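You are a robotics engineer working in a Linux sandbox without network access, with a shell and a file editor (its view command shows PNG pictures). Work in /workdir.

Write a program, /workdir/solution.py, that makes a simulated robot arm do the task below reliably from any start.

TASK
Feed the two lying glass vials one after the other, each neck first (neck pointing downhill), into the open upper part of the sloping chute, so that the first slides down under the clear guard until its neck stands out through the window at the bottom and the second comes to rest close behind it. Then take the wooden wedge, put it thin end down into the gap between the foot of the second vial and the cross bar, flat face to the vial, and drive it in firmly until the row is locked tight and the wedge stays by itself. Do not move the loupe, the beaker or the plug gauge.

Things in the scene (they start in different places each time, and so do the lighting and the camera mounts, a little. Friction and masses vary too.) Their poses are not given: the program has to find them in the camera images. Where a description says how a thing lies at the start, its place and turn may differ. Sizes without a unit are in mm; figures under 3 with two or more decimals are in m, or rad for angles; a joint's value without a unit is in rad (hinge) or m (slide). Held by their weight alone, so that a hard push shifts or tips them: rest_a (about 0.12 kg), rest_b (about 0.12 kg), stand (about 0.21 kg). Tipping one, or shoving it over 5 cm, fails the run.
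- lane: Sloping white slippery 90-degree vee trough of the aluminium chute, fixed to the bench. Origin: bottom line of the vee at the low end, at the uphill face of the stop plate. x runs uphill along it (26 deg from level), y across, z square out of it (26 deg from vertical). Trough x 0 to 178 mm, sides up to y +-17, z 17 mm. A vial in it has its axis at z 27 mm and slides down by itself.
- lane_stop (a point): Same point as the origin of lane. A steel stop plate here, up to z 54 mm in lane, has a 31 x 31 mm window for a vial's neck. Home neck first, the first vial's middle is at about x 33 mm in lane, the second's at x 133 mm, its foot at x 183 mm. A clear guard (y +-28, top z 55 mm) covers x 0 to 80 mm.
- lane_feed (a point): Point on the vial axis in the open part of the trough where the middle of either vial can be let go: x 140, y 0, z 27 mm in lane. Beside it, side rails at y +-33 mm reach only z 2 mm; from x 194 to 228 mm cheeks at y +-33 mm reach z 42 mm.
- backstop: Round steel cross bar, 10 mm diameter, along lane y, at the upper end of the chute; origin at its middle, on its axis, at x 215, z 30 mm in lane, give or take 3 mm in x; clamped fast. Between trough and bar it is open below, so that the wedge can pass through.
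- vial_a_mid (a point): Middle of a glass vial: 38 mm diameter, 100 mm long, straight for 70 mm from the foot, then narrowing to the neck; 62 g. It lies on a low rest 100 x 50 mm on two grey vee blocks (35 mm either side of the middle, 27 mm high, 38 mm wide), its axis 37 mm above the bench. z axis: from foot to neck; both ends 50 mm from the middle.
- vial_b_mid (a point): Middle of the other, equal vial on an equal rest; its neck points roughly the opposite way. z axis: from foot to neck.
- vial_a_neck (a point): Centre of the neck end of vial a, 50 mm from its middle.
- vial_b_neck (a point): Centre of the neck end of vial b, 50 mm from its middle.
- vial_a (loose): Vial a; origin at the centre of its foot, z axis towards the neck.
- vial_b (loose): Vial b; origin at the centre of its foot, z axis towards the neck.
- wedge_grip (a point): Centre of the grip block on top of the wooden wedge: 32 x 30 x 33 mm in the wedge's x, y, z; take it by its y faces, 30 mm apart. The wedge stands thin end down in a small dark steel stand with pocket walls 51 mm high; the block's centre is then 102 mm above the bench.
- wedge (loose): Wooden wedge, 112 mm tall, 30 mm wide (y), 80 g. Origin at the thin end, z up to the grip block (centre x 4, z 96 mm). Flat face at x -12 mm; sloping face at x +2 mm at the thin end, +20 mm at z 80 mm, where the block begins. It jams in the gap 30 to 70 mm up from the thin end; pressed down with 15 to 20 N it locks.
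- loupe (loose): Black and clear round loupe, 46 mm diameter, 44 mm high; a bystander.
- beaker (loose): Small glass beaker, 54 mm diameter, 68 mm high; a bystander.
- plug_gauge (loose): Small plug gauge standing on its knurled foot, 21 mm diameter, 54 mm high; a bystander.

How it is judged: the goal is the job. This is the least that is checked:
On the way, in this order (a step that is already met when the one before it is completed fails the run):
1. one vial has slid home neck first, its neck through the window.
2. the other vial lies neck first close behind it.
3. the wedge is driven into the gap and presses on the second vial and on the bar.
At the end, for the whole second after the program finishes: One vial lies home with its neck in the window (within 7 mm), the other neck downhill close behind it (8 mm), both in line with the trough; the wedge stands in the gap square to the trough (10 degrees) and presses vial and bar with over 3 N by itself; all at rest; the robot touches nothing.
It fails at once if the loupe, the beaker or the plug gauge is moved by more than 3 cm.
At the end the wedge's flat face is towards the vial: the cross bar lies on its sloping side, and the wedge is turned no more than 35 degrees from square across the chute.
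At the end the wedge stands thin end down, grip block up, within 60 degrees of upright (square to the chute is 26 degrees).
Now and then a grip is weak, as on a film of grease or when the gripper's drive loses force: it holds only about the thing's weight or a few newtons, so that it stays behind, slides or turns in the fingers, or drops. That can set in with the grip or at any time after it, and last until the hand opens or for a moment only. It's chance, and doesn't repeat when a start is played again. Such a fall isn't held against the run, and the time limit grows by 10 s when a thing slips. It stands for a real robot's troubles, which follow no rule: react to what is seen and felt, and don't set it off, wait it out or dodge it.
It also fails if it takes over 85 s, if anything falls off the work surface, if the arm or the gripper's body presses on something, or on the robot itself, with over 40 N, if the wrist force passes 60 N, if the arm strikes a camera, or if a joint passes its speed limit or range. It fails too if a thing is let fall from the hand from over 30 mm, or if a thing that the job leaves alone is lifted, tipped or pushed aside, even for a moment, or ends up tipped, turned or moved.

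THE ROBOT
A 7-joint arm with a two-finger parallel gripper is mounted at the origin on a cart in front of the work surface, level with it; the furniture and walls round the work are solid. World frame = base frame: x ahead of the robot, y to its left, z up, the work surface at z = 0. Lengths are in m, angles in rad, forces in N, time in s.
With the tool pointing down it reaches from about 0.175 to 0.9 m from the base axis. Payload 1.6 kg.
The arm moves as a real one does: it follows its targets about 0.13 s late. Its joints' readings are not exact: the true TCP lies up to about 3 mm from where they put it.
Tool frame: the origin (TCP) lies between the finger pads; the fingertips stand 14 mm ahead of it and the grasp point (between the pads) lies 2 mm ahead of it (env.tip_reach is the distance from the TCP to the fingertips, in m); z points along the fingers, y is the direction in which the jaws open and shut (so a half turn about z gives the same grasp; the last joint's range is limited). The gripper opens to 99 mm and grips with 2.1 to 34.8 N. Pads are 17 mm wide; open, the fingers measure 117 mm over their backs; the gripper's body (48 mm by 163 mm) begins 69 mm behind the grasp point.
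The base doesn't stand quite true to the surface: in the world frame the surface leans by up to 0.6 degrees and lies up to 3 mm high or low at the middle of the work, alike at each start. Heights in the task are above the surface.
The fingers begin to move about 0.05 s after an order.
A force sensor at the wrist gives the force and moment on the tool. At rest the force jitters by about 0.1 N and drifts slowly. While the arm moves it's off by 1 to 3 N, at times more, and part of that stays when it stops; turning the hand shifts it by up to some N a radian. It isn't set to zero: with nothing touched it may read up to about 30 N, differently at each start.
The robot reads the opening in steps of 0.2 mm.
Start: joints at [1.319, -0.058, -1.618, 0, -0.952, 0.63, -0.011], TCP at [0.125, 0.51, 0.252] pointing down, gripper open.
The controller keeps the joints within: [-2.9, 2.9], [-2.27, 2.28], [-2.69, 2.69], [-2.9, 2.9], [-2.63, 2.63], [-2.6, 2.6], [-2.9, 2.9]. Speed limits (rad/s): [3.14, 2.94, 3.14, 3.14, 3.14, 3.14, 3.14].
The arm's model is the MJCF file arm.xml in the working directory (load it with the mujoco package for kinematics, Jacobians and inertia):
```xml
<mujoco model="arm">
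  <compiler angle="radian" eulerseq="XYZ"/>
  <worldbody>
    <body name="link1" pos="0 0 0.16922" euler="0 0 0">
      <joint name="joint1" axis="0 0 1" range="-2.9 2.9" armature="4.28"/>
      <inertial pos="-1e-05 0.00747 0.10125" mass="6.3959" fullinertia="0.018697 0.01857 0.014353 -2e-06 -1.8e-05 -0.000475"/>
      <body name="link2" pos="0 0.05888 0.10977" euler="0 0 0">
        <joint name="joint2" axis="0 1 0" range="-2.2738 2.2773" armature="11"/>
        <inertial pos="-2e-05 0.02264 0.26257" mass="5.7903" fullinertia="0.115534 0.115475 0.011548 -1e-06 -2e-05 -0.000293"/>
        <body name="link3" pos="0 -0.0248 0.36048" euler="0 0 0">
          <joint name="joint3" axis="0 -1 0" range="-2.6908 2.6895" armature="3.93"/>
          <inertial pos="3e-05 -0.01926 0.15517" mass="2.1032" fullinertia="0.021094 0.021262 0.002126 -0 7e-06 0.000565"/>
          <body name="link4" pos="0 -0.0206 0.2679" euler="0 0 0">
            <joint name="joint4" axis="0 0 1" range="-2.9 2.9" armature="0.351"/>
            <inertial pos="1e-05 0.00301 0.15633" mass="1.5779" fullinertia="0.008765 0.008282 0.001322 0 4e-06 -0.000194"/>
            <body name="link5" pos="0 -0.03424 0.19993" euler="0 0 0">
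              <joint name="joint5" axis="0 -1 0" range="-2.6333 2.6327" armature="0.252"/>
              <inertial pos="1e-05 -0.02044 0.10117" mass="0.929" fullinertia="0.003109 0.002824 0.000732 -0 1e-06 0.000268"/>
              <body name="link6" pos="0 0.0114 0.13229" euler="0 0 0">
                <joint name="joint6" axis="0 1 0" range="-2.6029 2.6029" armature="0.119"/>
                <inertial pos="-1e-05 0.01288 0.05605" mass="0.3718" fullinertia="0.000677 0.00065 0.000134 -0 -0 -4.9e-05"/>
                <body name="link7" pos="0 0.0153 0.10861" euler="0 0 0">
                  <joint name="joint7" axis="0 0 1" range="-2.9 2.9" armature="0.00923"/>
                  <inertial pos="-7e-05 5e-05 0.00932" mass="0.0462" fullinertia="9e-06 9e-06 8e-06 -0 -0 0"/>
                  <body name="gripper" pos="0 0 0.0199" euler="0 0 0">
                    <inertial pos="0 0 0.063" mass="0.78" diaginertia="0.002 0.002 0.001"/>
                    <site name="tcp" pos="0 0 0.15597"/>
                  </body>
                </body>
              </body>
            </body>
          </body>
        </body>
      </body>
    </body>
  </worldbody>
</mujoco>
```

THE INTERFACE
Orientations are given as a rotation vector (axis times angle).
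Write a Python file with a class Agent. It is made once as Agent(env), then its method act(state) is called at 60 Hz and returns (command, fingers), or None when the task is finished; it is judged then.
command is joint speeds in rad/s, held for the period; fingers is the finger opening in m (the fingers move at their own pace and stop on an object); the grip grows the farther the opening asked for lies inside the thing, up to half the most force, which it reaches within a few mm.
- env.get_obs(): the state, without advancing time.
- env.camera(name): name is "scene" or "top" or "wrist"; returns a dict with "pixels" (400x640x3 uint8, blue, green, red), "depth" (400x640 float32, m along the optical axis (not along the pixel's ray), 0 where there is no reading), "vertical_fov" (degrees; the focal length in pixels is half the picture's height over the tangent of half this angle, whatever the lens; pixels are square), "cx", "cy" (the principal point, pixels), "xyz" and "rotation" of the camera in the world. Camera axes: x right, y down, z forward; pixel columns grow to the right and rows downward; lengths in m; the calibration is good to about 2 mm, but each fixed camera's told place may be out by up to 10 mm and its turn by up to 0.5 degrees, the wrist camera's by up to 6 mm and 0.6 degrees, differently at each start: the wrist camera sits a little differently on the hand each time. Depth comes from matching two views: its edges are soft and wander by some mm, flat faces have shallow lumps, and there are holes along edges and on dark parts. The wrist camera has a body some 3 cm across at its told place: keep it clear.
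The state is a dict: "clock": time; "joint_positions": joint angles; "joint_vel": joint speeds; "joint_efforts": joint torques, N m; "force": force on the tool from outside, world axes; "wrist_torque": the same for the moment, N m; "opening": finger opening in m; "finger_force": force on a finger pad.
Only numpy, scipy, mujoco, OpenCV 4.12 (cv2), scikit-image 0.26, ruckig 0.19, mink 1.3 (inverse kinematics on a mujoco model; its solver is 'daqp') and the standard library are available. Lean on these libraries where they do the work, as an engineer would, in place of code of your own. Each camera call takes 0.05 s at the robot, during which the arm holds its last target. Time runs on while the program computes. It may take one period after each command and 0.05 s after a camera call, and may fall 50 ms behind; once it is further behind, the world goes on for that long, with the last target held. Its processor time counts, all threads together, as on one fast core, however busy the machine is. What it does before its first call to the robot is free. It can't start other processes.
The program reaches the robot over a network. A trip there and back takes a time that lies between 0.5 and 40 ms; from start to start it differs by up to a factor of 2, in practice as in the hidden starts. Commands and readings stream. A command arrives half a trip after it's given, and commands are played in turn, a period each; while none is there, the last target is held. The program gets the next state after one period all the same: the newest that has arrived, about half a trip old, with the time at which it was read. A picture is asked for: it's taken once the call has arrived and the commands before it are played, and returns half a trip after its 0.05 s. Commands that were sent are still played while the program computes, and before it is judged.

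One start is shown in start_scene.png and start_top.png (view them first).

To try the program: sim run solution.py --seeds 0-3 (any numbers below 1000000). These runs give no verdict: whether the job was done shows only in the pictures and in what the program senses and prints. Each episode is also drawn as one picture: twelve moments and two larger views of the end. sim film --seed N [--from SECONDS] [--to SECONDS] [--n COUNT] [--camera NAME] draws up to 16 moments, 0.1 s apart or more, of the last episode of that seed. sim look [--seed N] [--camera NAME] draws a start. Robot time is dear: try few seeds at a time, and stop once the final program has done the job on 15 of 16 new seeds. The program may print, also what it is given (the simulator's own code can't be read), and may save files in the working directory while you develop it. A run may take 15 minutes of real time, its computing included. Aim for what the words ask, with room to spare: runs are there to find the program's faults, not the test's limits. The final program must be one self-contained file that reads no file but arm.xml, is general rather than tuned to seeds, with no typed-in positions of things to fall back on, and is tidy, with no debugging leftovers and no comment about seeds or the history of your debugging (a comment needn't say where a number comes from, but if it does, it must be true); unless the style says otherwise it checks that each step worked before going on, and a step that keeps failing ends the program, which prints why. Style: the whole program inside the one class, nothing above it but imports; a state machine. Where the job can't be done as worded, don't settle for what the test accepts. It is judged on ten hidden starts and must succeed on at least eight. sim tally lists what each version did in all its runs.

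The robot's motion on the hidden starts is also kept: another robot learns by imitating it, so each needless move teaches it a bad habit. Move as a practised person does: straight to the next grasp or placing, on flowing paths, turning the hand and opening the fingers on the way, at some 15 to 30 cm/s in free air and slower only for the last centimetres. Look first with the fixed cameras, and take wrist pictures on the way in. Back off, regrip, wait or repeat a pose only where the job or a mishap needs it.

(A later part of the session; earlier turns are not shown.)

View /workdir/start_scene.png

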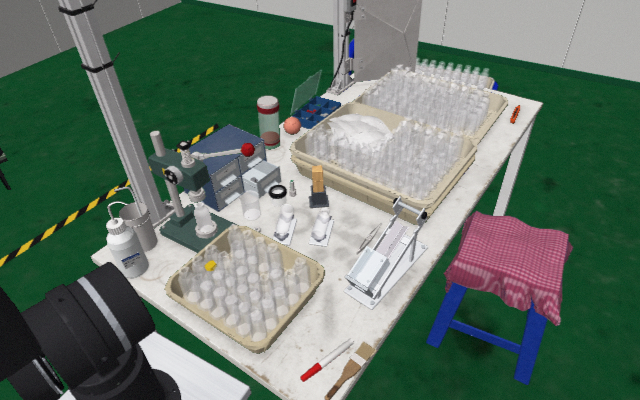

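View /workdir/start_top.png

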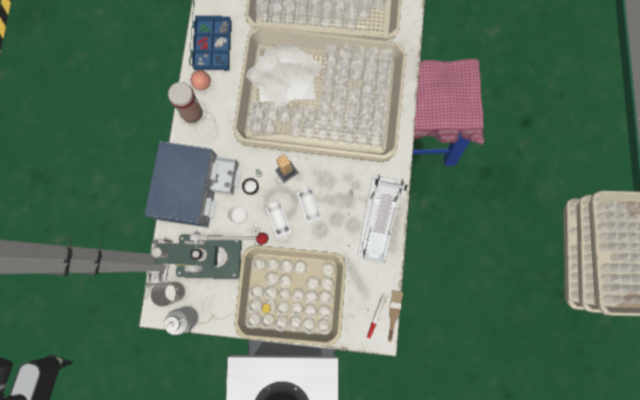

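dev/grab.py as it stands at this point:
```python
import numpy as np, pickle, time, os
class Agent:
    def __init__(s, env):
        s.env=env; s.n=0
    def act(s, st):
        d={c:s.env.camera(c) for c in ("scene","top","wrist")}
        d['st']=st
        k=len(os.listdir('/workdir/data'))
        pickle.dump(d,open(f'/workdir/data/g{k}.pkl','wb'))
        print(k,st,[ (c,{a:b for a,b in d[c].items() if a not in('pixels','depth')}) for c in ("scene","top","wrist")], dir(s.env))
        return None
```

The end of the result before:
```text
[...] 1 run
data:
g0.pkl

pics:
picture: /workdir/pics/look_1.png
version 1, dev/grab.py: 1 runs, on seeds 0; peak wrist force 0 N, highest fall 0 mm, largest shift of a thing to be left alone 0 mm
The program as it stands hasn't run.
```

```bash
cd /workdir; sim run dev/grab.py --seeds 1-7 | grep -v "^ " ; ls data pics; cat > dev/v.py <<'E'
import pickle,cv2,numpy as np
from scipy.spatial.transform import Rotation as R
def load(k): return pickle.load(open(f'/workdir/data/g{k}.pkl','rb'))
def cloud(c):
    f=200/np.tan(np.radians(c['vertical_fov'])/2)
    v,u=np.mgrid[:400,:640]
    d=c['depth']
    P=np.stack([(u-c['cx'])/f*d,(v-c['cy'])/f*d,d],-1)
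    return P@R.from_rotvec(c['rotation']).as_matrix().T+c['xyz']
def hm(c,lo=-.01,hi=.15):
    z=cloud(c)[...,2]
    im=cv2.applyColorMap(np.clip((z-lo)/(hi-lo)*255,0,255).astype(np.uint8),cv2.COLORMAP_TURBO)
    im[c['depth']==0]=0
    return im
E
cd dev; python -c "
from v import *
for cam,sl in (('top',np.s_[120:300,200:440]),('scene',np.s_[140:320,210:450])):
  rows=[]
  for k in range(8):
    c=load(k)[cam]
    rows.append(cv2.resize(np.hstack([c['pixels'][sl],hm(c)[sl]]),None,fx=2,fy=2,interpolation=cv2.INTER_CUBIC))
  cv2.imwrite(f'../pics/{cam}.png',np.hstack([np.vstack(rows[:4]),np.vstack(rows[4:])]))
"
```

View /workdir/pics/top.png

View /workdir/pics/scene.png

View /workdir/pics/look_1.png

```text
seed 1: ran (1.48 s)
seed 2: ran (1.49 s)
seed 3: ran (1.49 s)
seed 4: ran (1.47 s)
seed 5: ran (1.47 s)
seed 6: ran (1.47 s)
seed 7: ran (1.47 s)
7 run
data:
g0.pkl
g1.pkl
g2.pkl
g3.pkl
g4.pkl
g5.pkl
g6.pkl
g7.pkl

pics:
look_1.png
```

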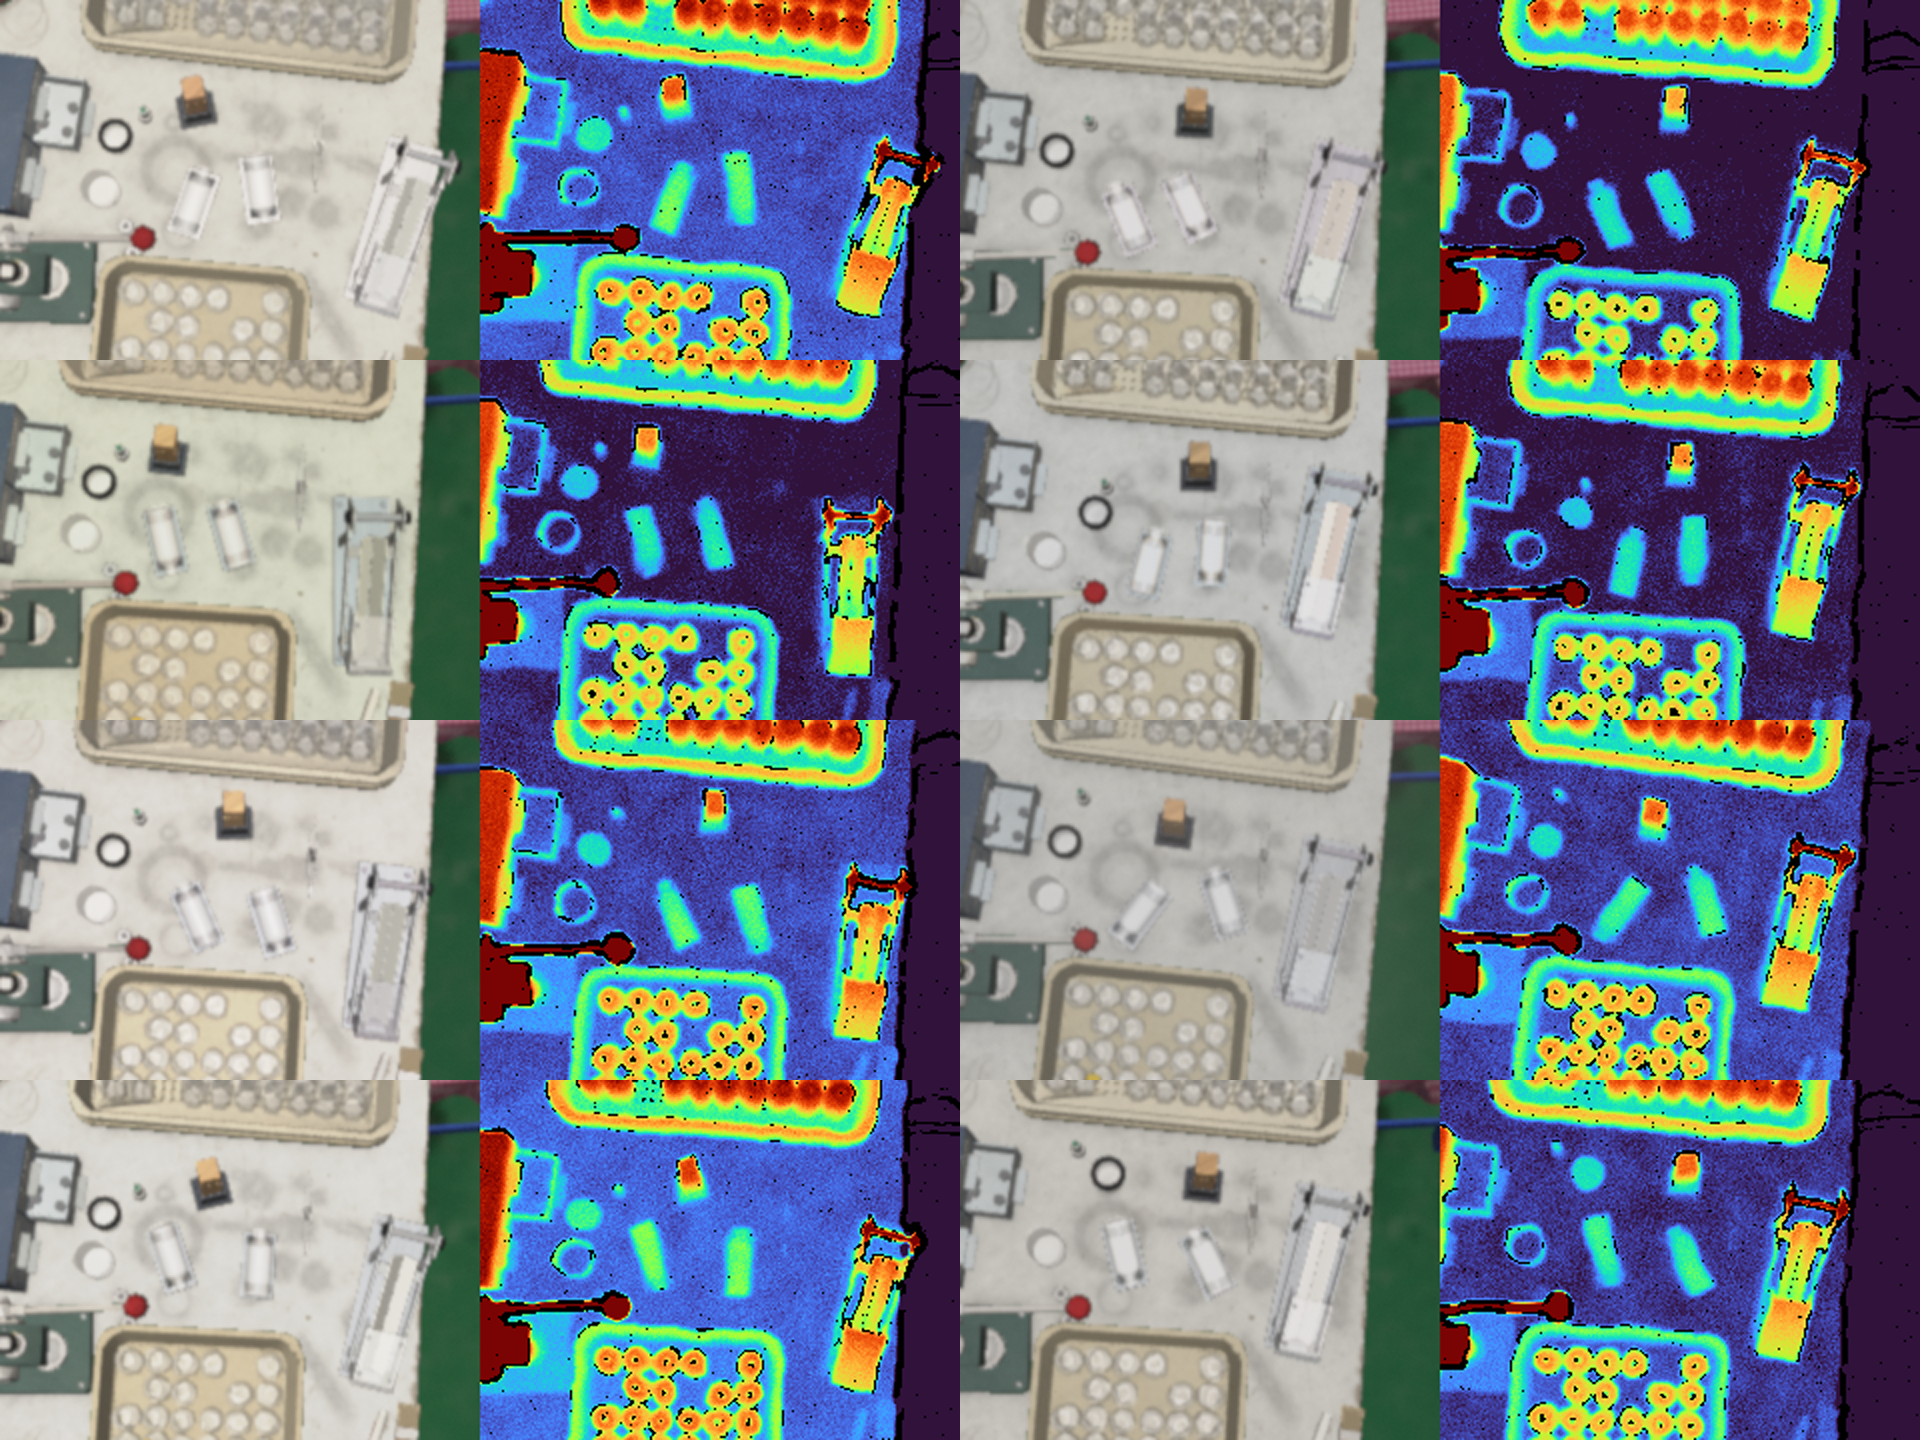

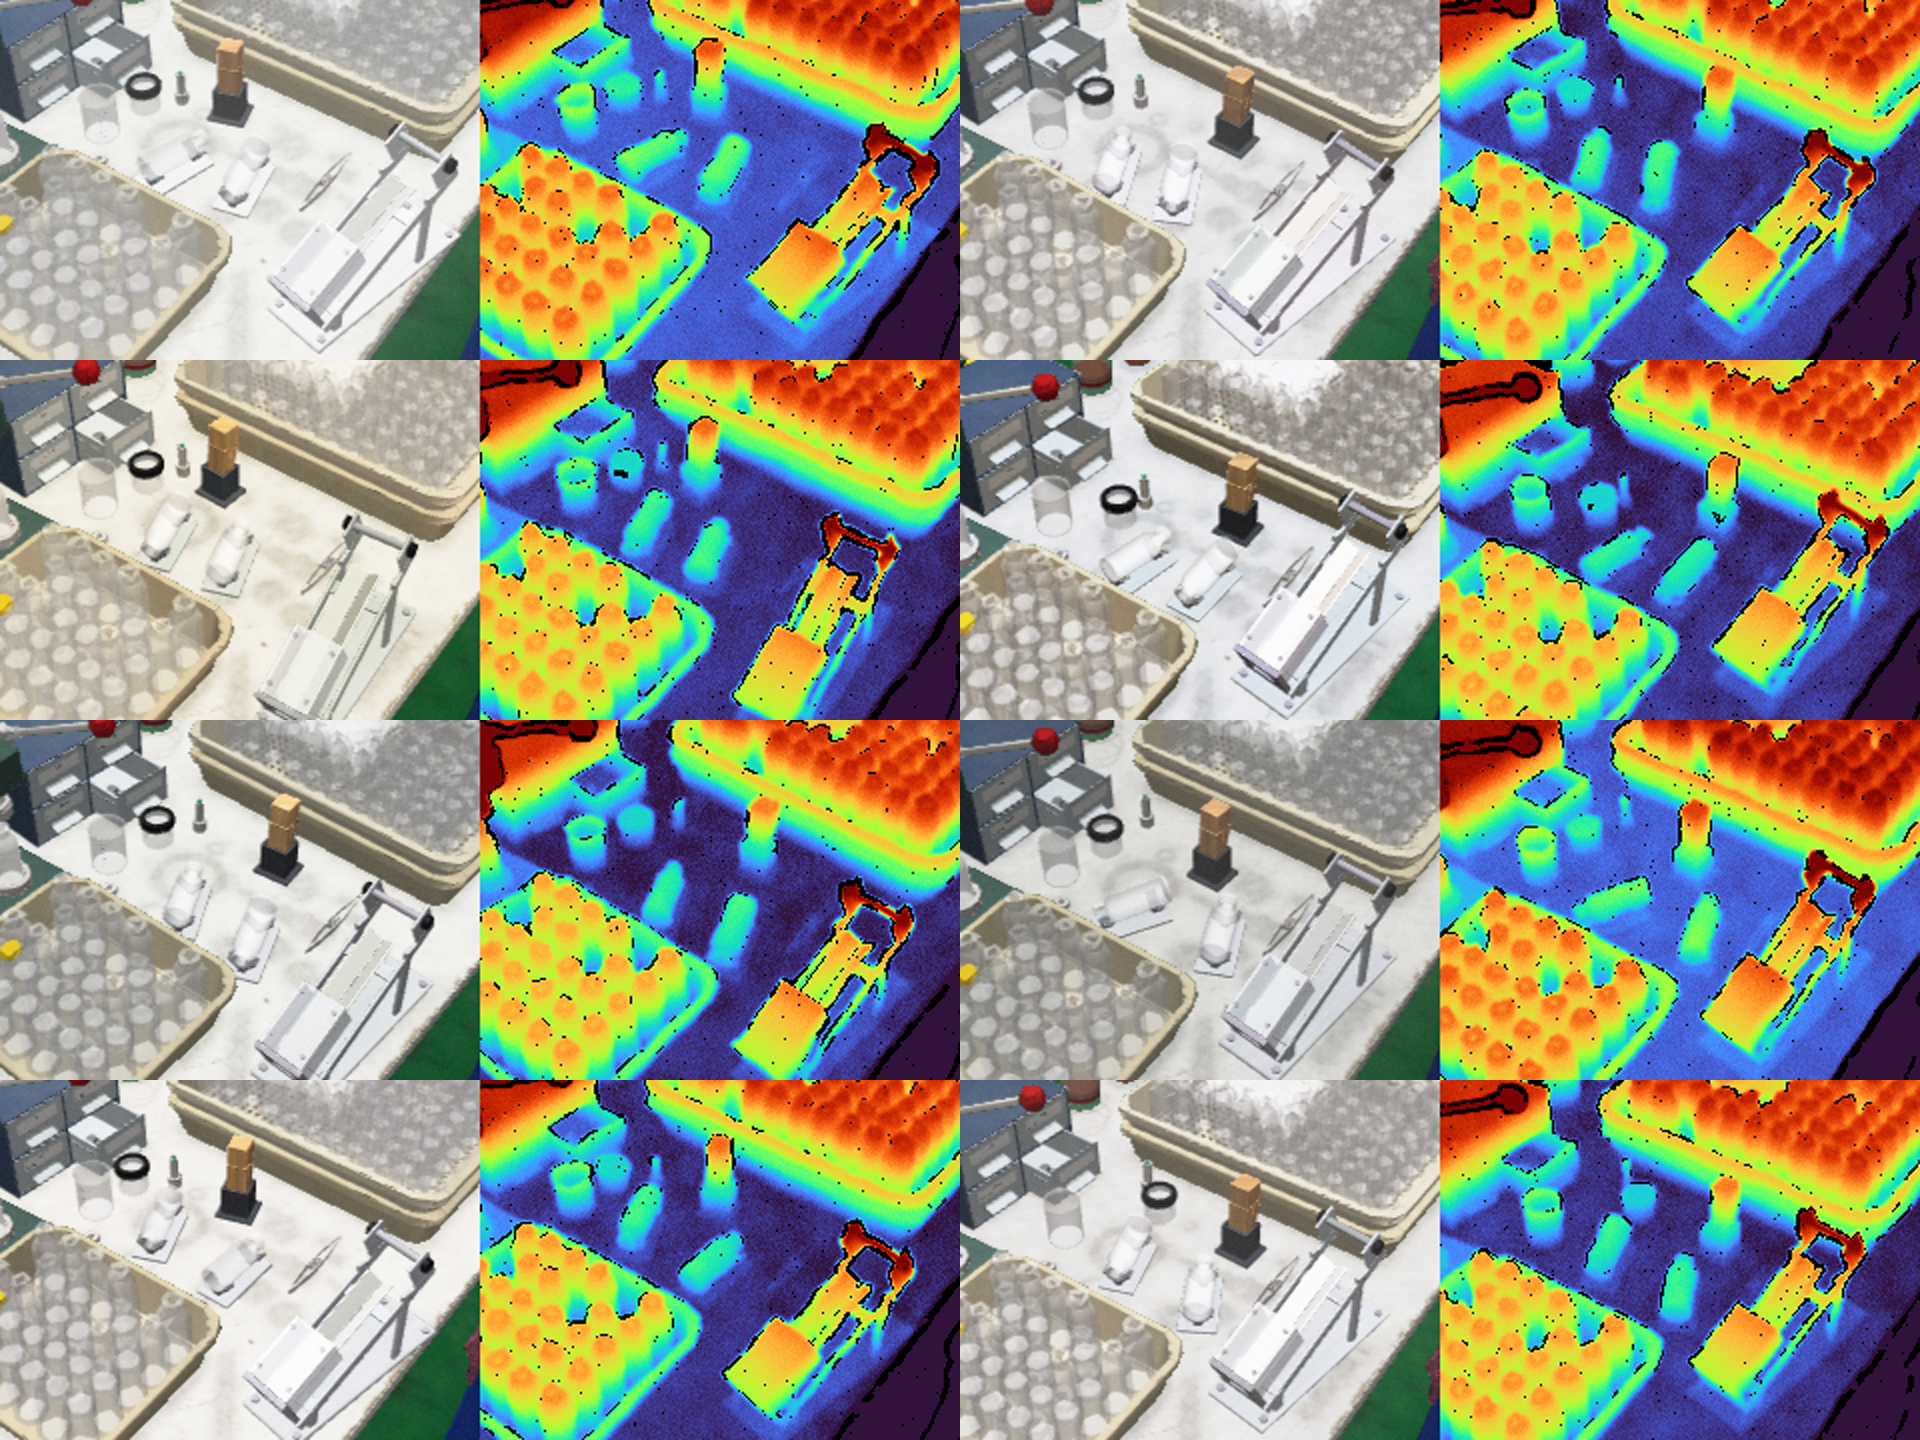

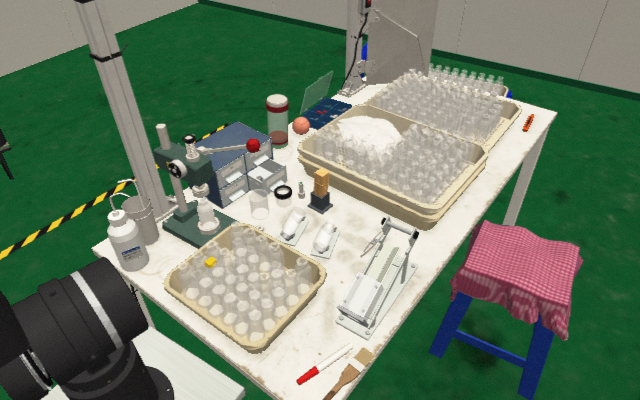

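```bash
cd /workdir/dev; cat > m.py <<'E'
from v import *
import sys
d=load(0)
res=.002
im=np.full((600,700),-.05)
for cam in ('top','scene'):
    P=cloud(d[cam])[d[cam]['depth']>0]
    P=P[P[:,2]<1.0]
    i=((1.0-P[:,0])/res).astype(int); j=((.7-P[:,1])/res).astype(int)
    ok=(i>=0)&(i<600)&(j>=0)&(j<700)
    np.maximum.at(im,(i[ok],j[ok]),P[ok,2])
im=cv2.dilate(im,np.ones((2,2)))
o=cv2.applyColorMap(np.clip((im+.05)/.55*255,0,255).astype(np.uint8),cv2.COLORMAP_TURBO)
o=cv2.resize(o,None,fx=2,fy=2)
for k in range(12):
    cv2.line(o,(0,k*100),(1400,k*100),(90,90,90)); cv2.putText(o,'%.1f'%(1-k*.1),(0,k*100),0,.5,(255,255,255))
for k in range(14):
    cv2.line(o,(k*100,0),(k*100,1200),(90,90,90)); cv2.putText(o,'%.1f'%(.7-k*.1),(k*100,15),0,.5,(255,255,255))
cv2.imwrite('../pics/m.png',o)
cv2.imwrite('../pics/w.png',np.hstack([d['wrist']['pixels'],hm(d['wrist'],-.1,.4)]))
for x0,x1,y0,y1 in [(.3,.45,0,.1),(.3,.45,.1,.2),(.3,.45,.2,.3),(.1,.3,.1,.4)]:
    print(x0,x1,y0,y1,im[int((1-x1)/res):int((1-x0)/res),int((.7-y1)/res):int((.7-y0)/res)].max())
import mujoco
m=mujoco.MjModel.from_xml_path('../arm.xml');D=mujoco.MjData(m)
for k in range(8):
    d=load(k);D.qpos[:]=d['st']['joint_positions'];mujoco.mj_forward(m,D)
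    Rt=D.site_xmat[0].reshape(3,3);c=d['wrist']
    print(Rt.T@(c['xyz']-D.site_xpos[0]),R.from_matrix(Rt.T@R.from_rotvec(c['rotation']).as_matrix()).as_rotvec(),c['vertical_fov'],d['top']['xyz'],d['scene']['xyz'])
print(Rt, Rt.T@R.from_rotvec(c['rotation']).as_matrix(),D.xpos)
E
python m.py
```

View /workdir/pics/m.png

View /workdir/pics/w.png

```text
0.3 0.45 0 0.1 0.12108452125641977
0.3 0.45 0.1 0.2 0.31158529271544266
0.3 0.45 0.2 0.3 0.30969060945774574
0.1 0.3 0.1 0.4 0.21351934385324323
[-0.07956952  0.00512895 -0.13565564] [-0.2330892   0.2325105  -1.55918266] 52.779978205583305 [ 0.41112945 -0.05627001  1.41048933] [-0.14578287 -0.55582129  0.85402211]
[-0.07957847  0.00512274 -0.13567776] [-0.23304876  0.23243718 -1.55914619] 52.779978205583305 [ 0.40590027 -0.0654427   1.40285969] [-0.12789061 -0.53626679  0.85274429]
[-0.07957471  0.00511885 -0.13567703] [-0.23305876  0.2324675  -1.55915129] 52.779978205583305 [ 0.41067252 -0.07508582  1.4302251 ] [-0.14080517 -0.54032839  0.86318042]
[-0.07958399  0.00511513 -0.13567052] [-0.23302358  0.23243125 -1.55913539] 52.779978205583305 [ 0.39593328 -0.07491495  1.4362648 ] [-0.15169415 -0.55290319  0.85869667]
[-0.07957398  0.00511121 -0.13567377] [-0.23304543  0.23246568 -1.55911982] 52.779978205583305 [ 0.40856499 -0.06682011  1.39761604] [-0.13515726 -0.53009375  0.87778836]
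[-0.07957638  0.00512669 -0.13566065] [-0.23310058  0.2324633  -1.55911481] 52.779978205583305 [ 0.38345902 -0.06801324  1.43038181] [-0.13885696 -0.52526162  0.8548237 ]
[-0.07958738  0.00513181 -0.13567127] [-0.23303313  0.23243458 -1.55916671] 52.779978205583305 [ 0.3895799  -0.08494289  1.43039339] [-0.12705517 -0.52395851  0.87938959]
[-0.07957437  0.00513274 -0.13567857] [-0.23307872  0.23244351 -1.55916066] 52.779978205583305 [ 0.40559176 -0.05732513  1.39950404] [-0.16008152 -0.54589807  0.84992575]
[[-2.38477295e-01 -9.71147996e-01 -3.87587131e-04]
 [-9.71147059e-01  2.38477604e-01 -1.35006916e-03]
 [ 1.40354781e-03  5.44432606e-05 -9.99999014e-01]] [[-8.51690032e-04  9.56358835e-01  2.92193520e-01]
 [-9.99999494e-01 -9.70786356e-04  2.62601674e-04]
 [ 5.34798914e-04 -2.92193148e-01  9.56359178e-01]] [[ 0.          0.          0.        ]
 [ 0.          0.          0.16922   ]
 [-0.05701882  0.01468701  0.27899   ]
 [-0.03814495 -0.01146247  0.63888005]
 [ 0.04862578  0.24281906  0.64143255]
 [ 0.1316517   0.42787974  0.64333612]
 [ 0.14000578  0.50603153  0.53631691]
 [ 0.12514731  0.50970132  0.42770761]
 [ 0.12513959  0.50967445  0.40780763]]
```

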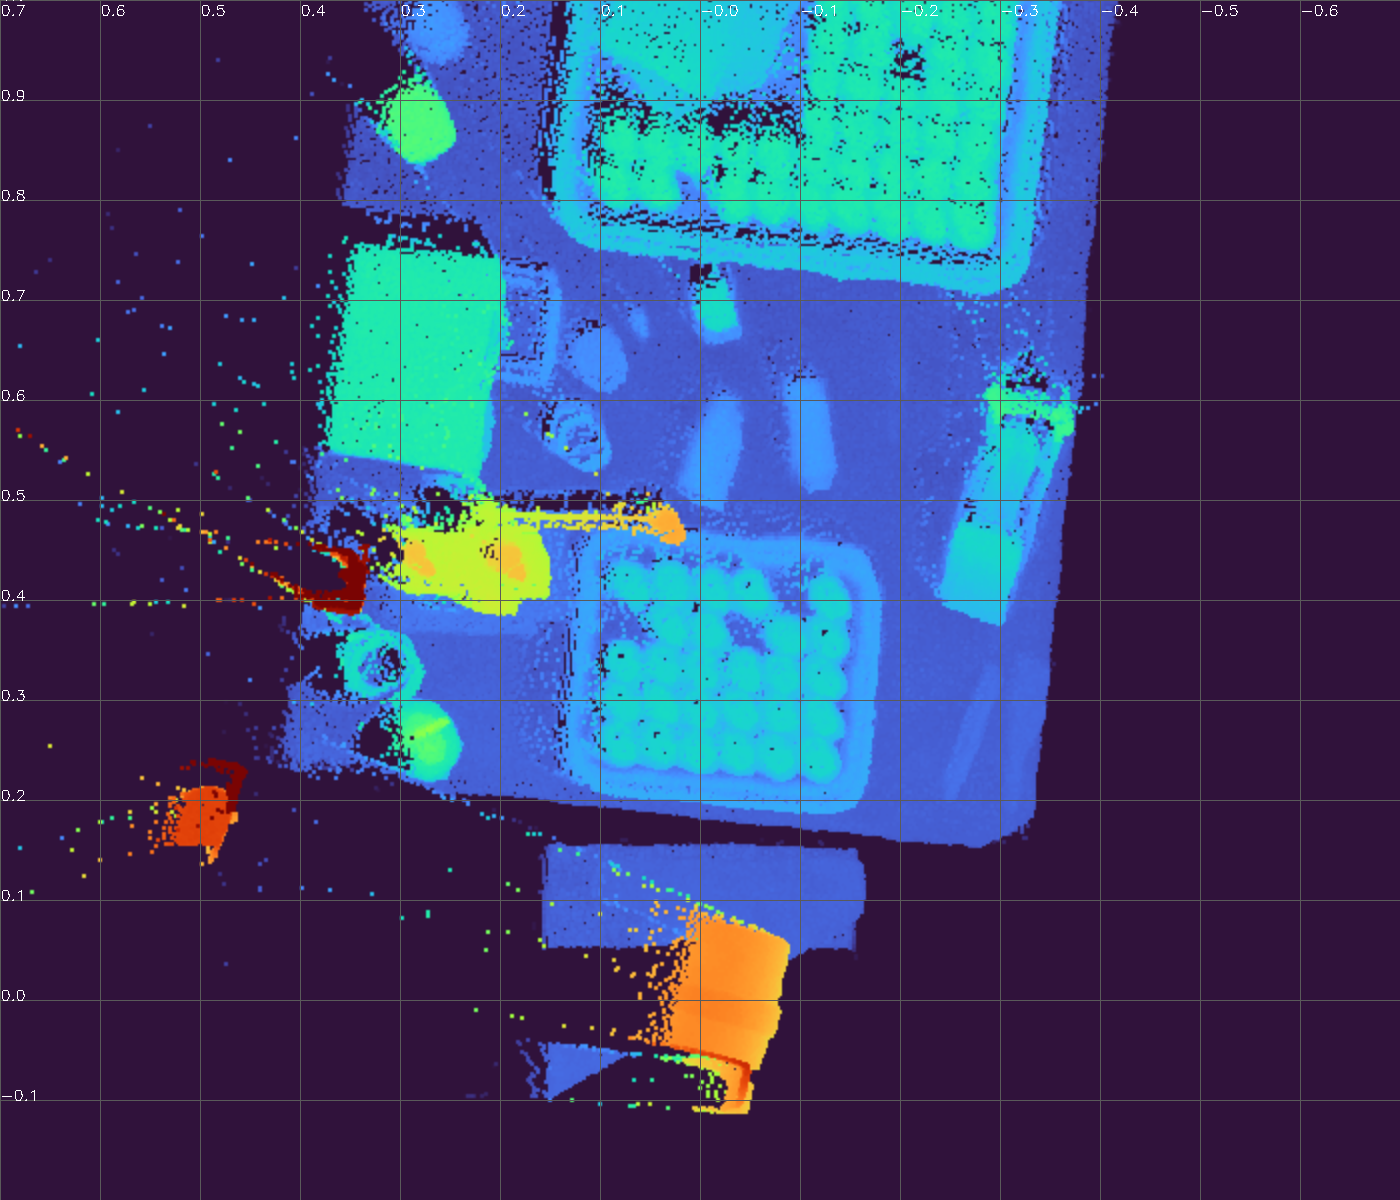

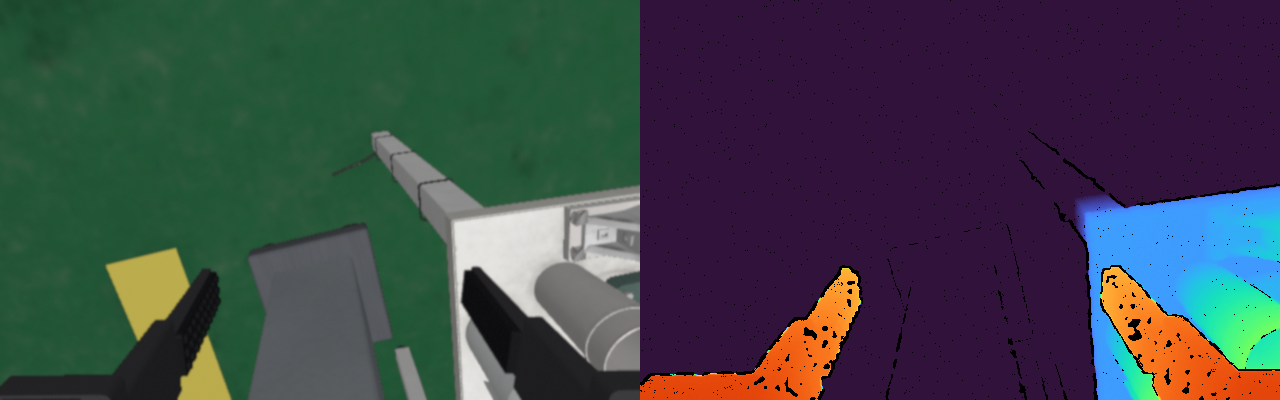

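```bash
cd /workdir; cat > dev/survey.py <<'E'
import numpy as np, pickle, mujoco, mink, time
from scipy.spatial.transform import Rotation as R
class Agent:
    def __init__(s, env):
        s.env=env; s.m=mujoco.MjModel.from_xml_path('arm.xml'); s.cfg=mink.Configuration(s.m)
        s.ft=mink.FrameTask('tcp','site',1.0,0.3); s.pt=mink.PostureTask(s.m,np.array([1e-4]*5+[3e-3,1e-4]),gain=.02)
        s.pt.set_target(np.zeros(7)); s.lim=[mink.ConfigurationLimit(s.m)]
        s.g=None; s.log=[]; s.pics=[]; s.f=.099
    def rot(s,p): return R.from_rotvec([p[3],p[4],0]).as_matrix()@R.from_euler('z',p[5]).as_matrix()@np.diag([-1,1,-1.])
    def go(s,*W,ov=.45):
        segs=[];t=0;p=s.p
        for w in W:
            w=np.array(w,float);d=w-p;T=max(np.linalg.norm(d[:3])/.2,np.linalg.norm(d[3:])/.9,.8);segs.append((t,T,d));t+=T*(1-ov);p=w
        end=segs[-1][0]+segs[-1][1]+.4;p0=s.p;t=0
        while t<end:
            t+=1/60;q=p0.copy()
            for a,T,d in segs:
                u=np.clip((t-a)/T,0,1);q+=d*u**3*(10-15*u+6*u*u)
            s.ft.set_target(mink.SE3.from_rotation_and_translation(mink.SO3.from_matrix(s.rot(q)),q[:3]))
            t0=time.perf_counter()
            v=mink.solve_ik(s.cfg,[s.ft,s.pt],1/60,'daqp',damping=1e-6,limits=s.lim);s.cfg.integrate_inplace(v,1/60)
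            s.log.append((dict(s.st),s.cfg.q.copy(),q,time.perf_counter()-t0))
            yield v,s.f
        s.p=p
    def snap(s,*c):
        s.pics.append({k:s.env.camera(k) for k in c}|{'st':s.st})
    def run(s):
        s.cfg.update(s.st['joint_positions']);T=s.cfg.get_transform_frame_to_world('tcp','site');M=T.rotation().as_matrix()
        s.p=np.r_[T.translation(),0,0,np.arctan2(-M[1,0],-M[0,0])]
        yield from s.go([.25,.22,.33,0,0,.7],[.35,-.1,.28,0,0,0],[.53,-.11,.16,0,0,0]); s.snap('wrist','scene','top')
        yield from s.go([.565,-.107,.10,0,0,.1]); s.snap('wrist','scene','top')
        yield from s.go([.64,-.03,.16,0,-.3,0]); s.snap('wrist','scene','top')
        yield from s.go([.685,-.015,.16,0,0,.2]); s.snap('wrist','scene','top')
        yield from s.go([.5,-.2,.22,0,-.3,-.3],[.49,-.3,.2,-.13,-.43,-.3]); s.snap('wrist','scene','top')
        yield from s.go([.5,-.3,.165,-.13,-.43,-.3]); s.snap('wrist','scene','top')
        pickle.dump((s.pics,s.log),open('data/survey.pkl','wb'))
    def act(s, st):
        s.st=st
        if s.g is None: s.g=s.run()
        return next(s.g,None)
E
sim run dev/survey.py --seeds 0; ls pics; cd dev; python -c "
from v import *
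P,L=pickle.load(open('../data/survey.pkl','rb'))
cv2.imwrite('../pics/a.png',np.vstack([np.hstack([p['wrist']['pixels'],hm(p['wrist'],-.01,.18),p['scene']['pixels']]) for p in P[:3]]))
cv2.imwrite('../pics/b.png',np.vstack([np.hstack([p['wrist']['pixels'],hm(p['wrist'],-.01,.18),p['scene']['pixels']]) for p in P[3:]]))
np.set_printoptions(precision=4,suppress=True,linewidth=200)
for l in L[::25]: print(round(l[0]['clock'],2),l[1],l[1]-l[0]['joint_positions'],l[0]['force'].round(1),round(l[3]*1e3,2))
"
```

View /workdir/pics/a.png

View /workdir/pics/b.png

```text
seed 0: ran (12.44 s)
  peaks (forces smoothed over 0.04 s; joint_speed as a share of its limit): {'wrist_N': 0.86, 'joint_speed': 0.45}
seed 0 drawn, picture: /workdir/pics/film_9_0.png
1 run
film_9_0.png
look_1.png
m.png
scene.png
top.png
w.png
0.0 [ 1.3187 -0.0557 -1.6156  0.     -0.9619  0.6198 -0.0112] [ 0.      0.0015  0.0029 -0.0001 -0.01   -0.01    0.0001] [  3.7   7.2 -12. ] 1.39
0.42 [ 1.2711 -0.0726 -1.5828 -0.     -1.2141  0.4172  0.018 ] [-0.0319 -0.0327 -0.0082 -0.0001 -0.0874 -0.0646  0.0176] [  2.4   7.8 -12.1] 0.56
0.83 [ 1.0546 -0.2691 -1.6691 -0.     -1.4637  0.2779  0.0672] [-0.0971 -0.0763 -0.0307 -0.0001 -0.0887 -0.0437  0.0106] [  2.1   6.2 -12.1] 0.46
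1.25 [ 0.7021 -0.4141 -1.7124 -0.     -1.657   0.1863  0.0074] [-0.1384 -0.0418 -0.017  -0.0001 -0.0575 -0.0296 -0.0325] [  4.6   7.  -11.8] 0.54
1.67 [ 0.2472 -0.4684 -1.7724 -0.     -1.7176  0.12   -0.1471] [-0.1719 -0.0051 -0.021  -0.0001 -0.0092 -0.0214 -0.0612] [  6.9   4.7 -11.5] 0.6
2.08 [-0.1674 -0.322  -1.7428 -0.     -1.6446  0.0762 -0.2707] [-0.1164  0.09    0.025  -0.      0.0473 -0.0144 -0.0263] [  5.2   4.7 -11.8] 0.69
2.5 [-0.2299  0.0627 -1.5759  0.     -1.4528  0.0501 -0.2304] [ 0.0039  0.1354  0.0683 -0.      0.0599 -0.0071  0.0177] [  5.3   3.8 -12.7] 0.68
2.92 [-0.2156  0.201  -1.4887 -0.     -1.4159  0.0359 -0.2156] [ 0.0018  0.0069  0.0088 -0.0001 -0.0007 -0.0049  0.0017] [  7.5   4.3 -12.7] 0.57
3.52 [-0.2156  0.2053 -1.4838 -0.     -1.428   0.0245 -0.2157] [ 0.0001  0.0017 -0.0001 -0.0001 -0.0013 -0.0011 -0.    ] [  6.2   4.5 -12.3] 0.61
3.93 [-0.2042  0.2818 -1.4726 -0.     -1.3734  0.0137 -0.2658] [ 0.0059  0.0418  0.0053 -0.0001  0.0295 -0.0039 -0.0258] [  5.4   5.  -12.6] 0.89
4.35 [-0.1975  0.3322 -1.4605 -0.     -1.3406  0.0082 -0.2975] [ 0.0003  0.0005  0.0005 -0.0001  0.0011 -0.0012 -0.0024] [  6.3   4.4 -12.7] 0.74
4.95 [-0.1964  0.3312 -1.4606  0.0006 -1.3414  0.0056 -0.2956] [ 0.0011 -0.0007 -0.0017  0.0007  0.0007 -0.0008  0.002 ] [  6.2   4.8 -12.1] 0.71
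5.37 [-0.1076  0.2047 -1.5398  0.0251 -1.1976 -0.0166 -0.1422] [ 0.0422 -0.0553 -0.0362  0.0076  0.0684 -0.0094  0.0711] [  5.4   4.2 -11.7] 0.65
5.78 [-0.0695  0.1625 -1.5708  0.0229 -1.1271 -0.0181 -0.0766] [ 0.0003  0.0011 -0.0031 -0.0012  0.0063  0.003   0.0037] [  6.4   4.  -10.6] 0.44
6.38 [-0.0677  0.175  -1.5547  0.0214 -1.1326 -0.0093 -0.0812] [ 0.0019  0.0138  0.0172 -0.0015 -0.0106  0.0041 -0.0046] [  6.4   4.4 -11.2] 0.85
6.79 [-0.0361  0.5223 -1.0824  0.002  -1.4283  0.0546 -0.2002] [ 0.0121  0.1515  0.2027 -0.0054 -0.124   0.0253 -0.0496] [  6.    3.9 -11.7] 0.45
7.21 [-0.0306  0.6227 -0.9379 -0.     -1.5273  0.0537 -0.2306] [ 0.0008 -0.0009  0.0063 -0.     -0.013  -0.0073 -0.0016] [  6.    5.2 -12.1] 0.71
7.8 [-0.0364  0.6102 -0.9532  0.0002 -1.5382  0.0339 -0.2262] [-0.0058 -0.016  -0.022   0.0004  0.0024 -0.0078  0.0044] [  6.4   5.2 -11.9] 0.42
8.22 [-0.1683  0.29   -1.3367  0.0204 -1.4152 -0.0191 -0.17  ] [-0.0698 -0.1497 -0.1677  0.0143  0.0543 -0.0191  0.021 ] [  5.6   6.1 -11.5] 1.94
8.63 [-0.4722 -0.0673 -1.6998  0.1154 -1.275  -0.047  -0.2435] [-0.1215 -0.1008 -0.1083  0.0385  0.0578 -0.0077 -0.0547] [  6.8   1.1 -12.8] 0.42
9.05 [-0.6767 -0.1557 -1.8442  0.1894 -1.0948 -0.0509 -0.4382] [-0.0354 -0.0039 -0.0253  0.0177  0.0474  0.0021 -0.0456] [  4.5   1.8 -10. ] 0.41
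9.47 [-0.6797 -0.1618 -1.853   0.191  -1.0728 -0.0344 -0.4424] [-0.0013 -0.002  -0.0038  0.0004  0.0061  0.0054 -0.0001] [  6.    3.5 -10.6] 0.55
10.06 [-0.6746 -0.1535 -1.8701  0.1916 -1.0379 -0.0253 -0.4423] [ 0.0044  0.0092 -0.0116  0.0006  0.0197  0.0019  0.0001] [  5.9   4.2 -10.3] 0.59
10.47 [-0.6642 -0.1269 -1.8989  0.1937 -0.9775 -0.0213 -0.4429] [ 0.0021  0.0039 -0.0058  0.0005  0.013   0.002  -0.0002] [  6.4   3.5 -10.5] 0.66
10.89 [-0.6638 -0.1289 -1.9019  0.1937 -0.9695 -0.0142 -0.4427] [ 0.0001 -0.0003 -0.002   0.0001  0.0021  0.0022  0.0001] [  6.    3.4 -10.3] 0.84
```

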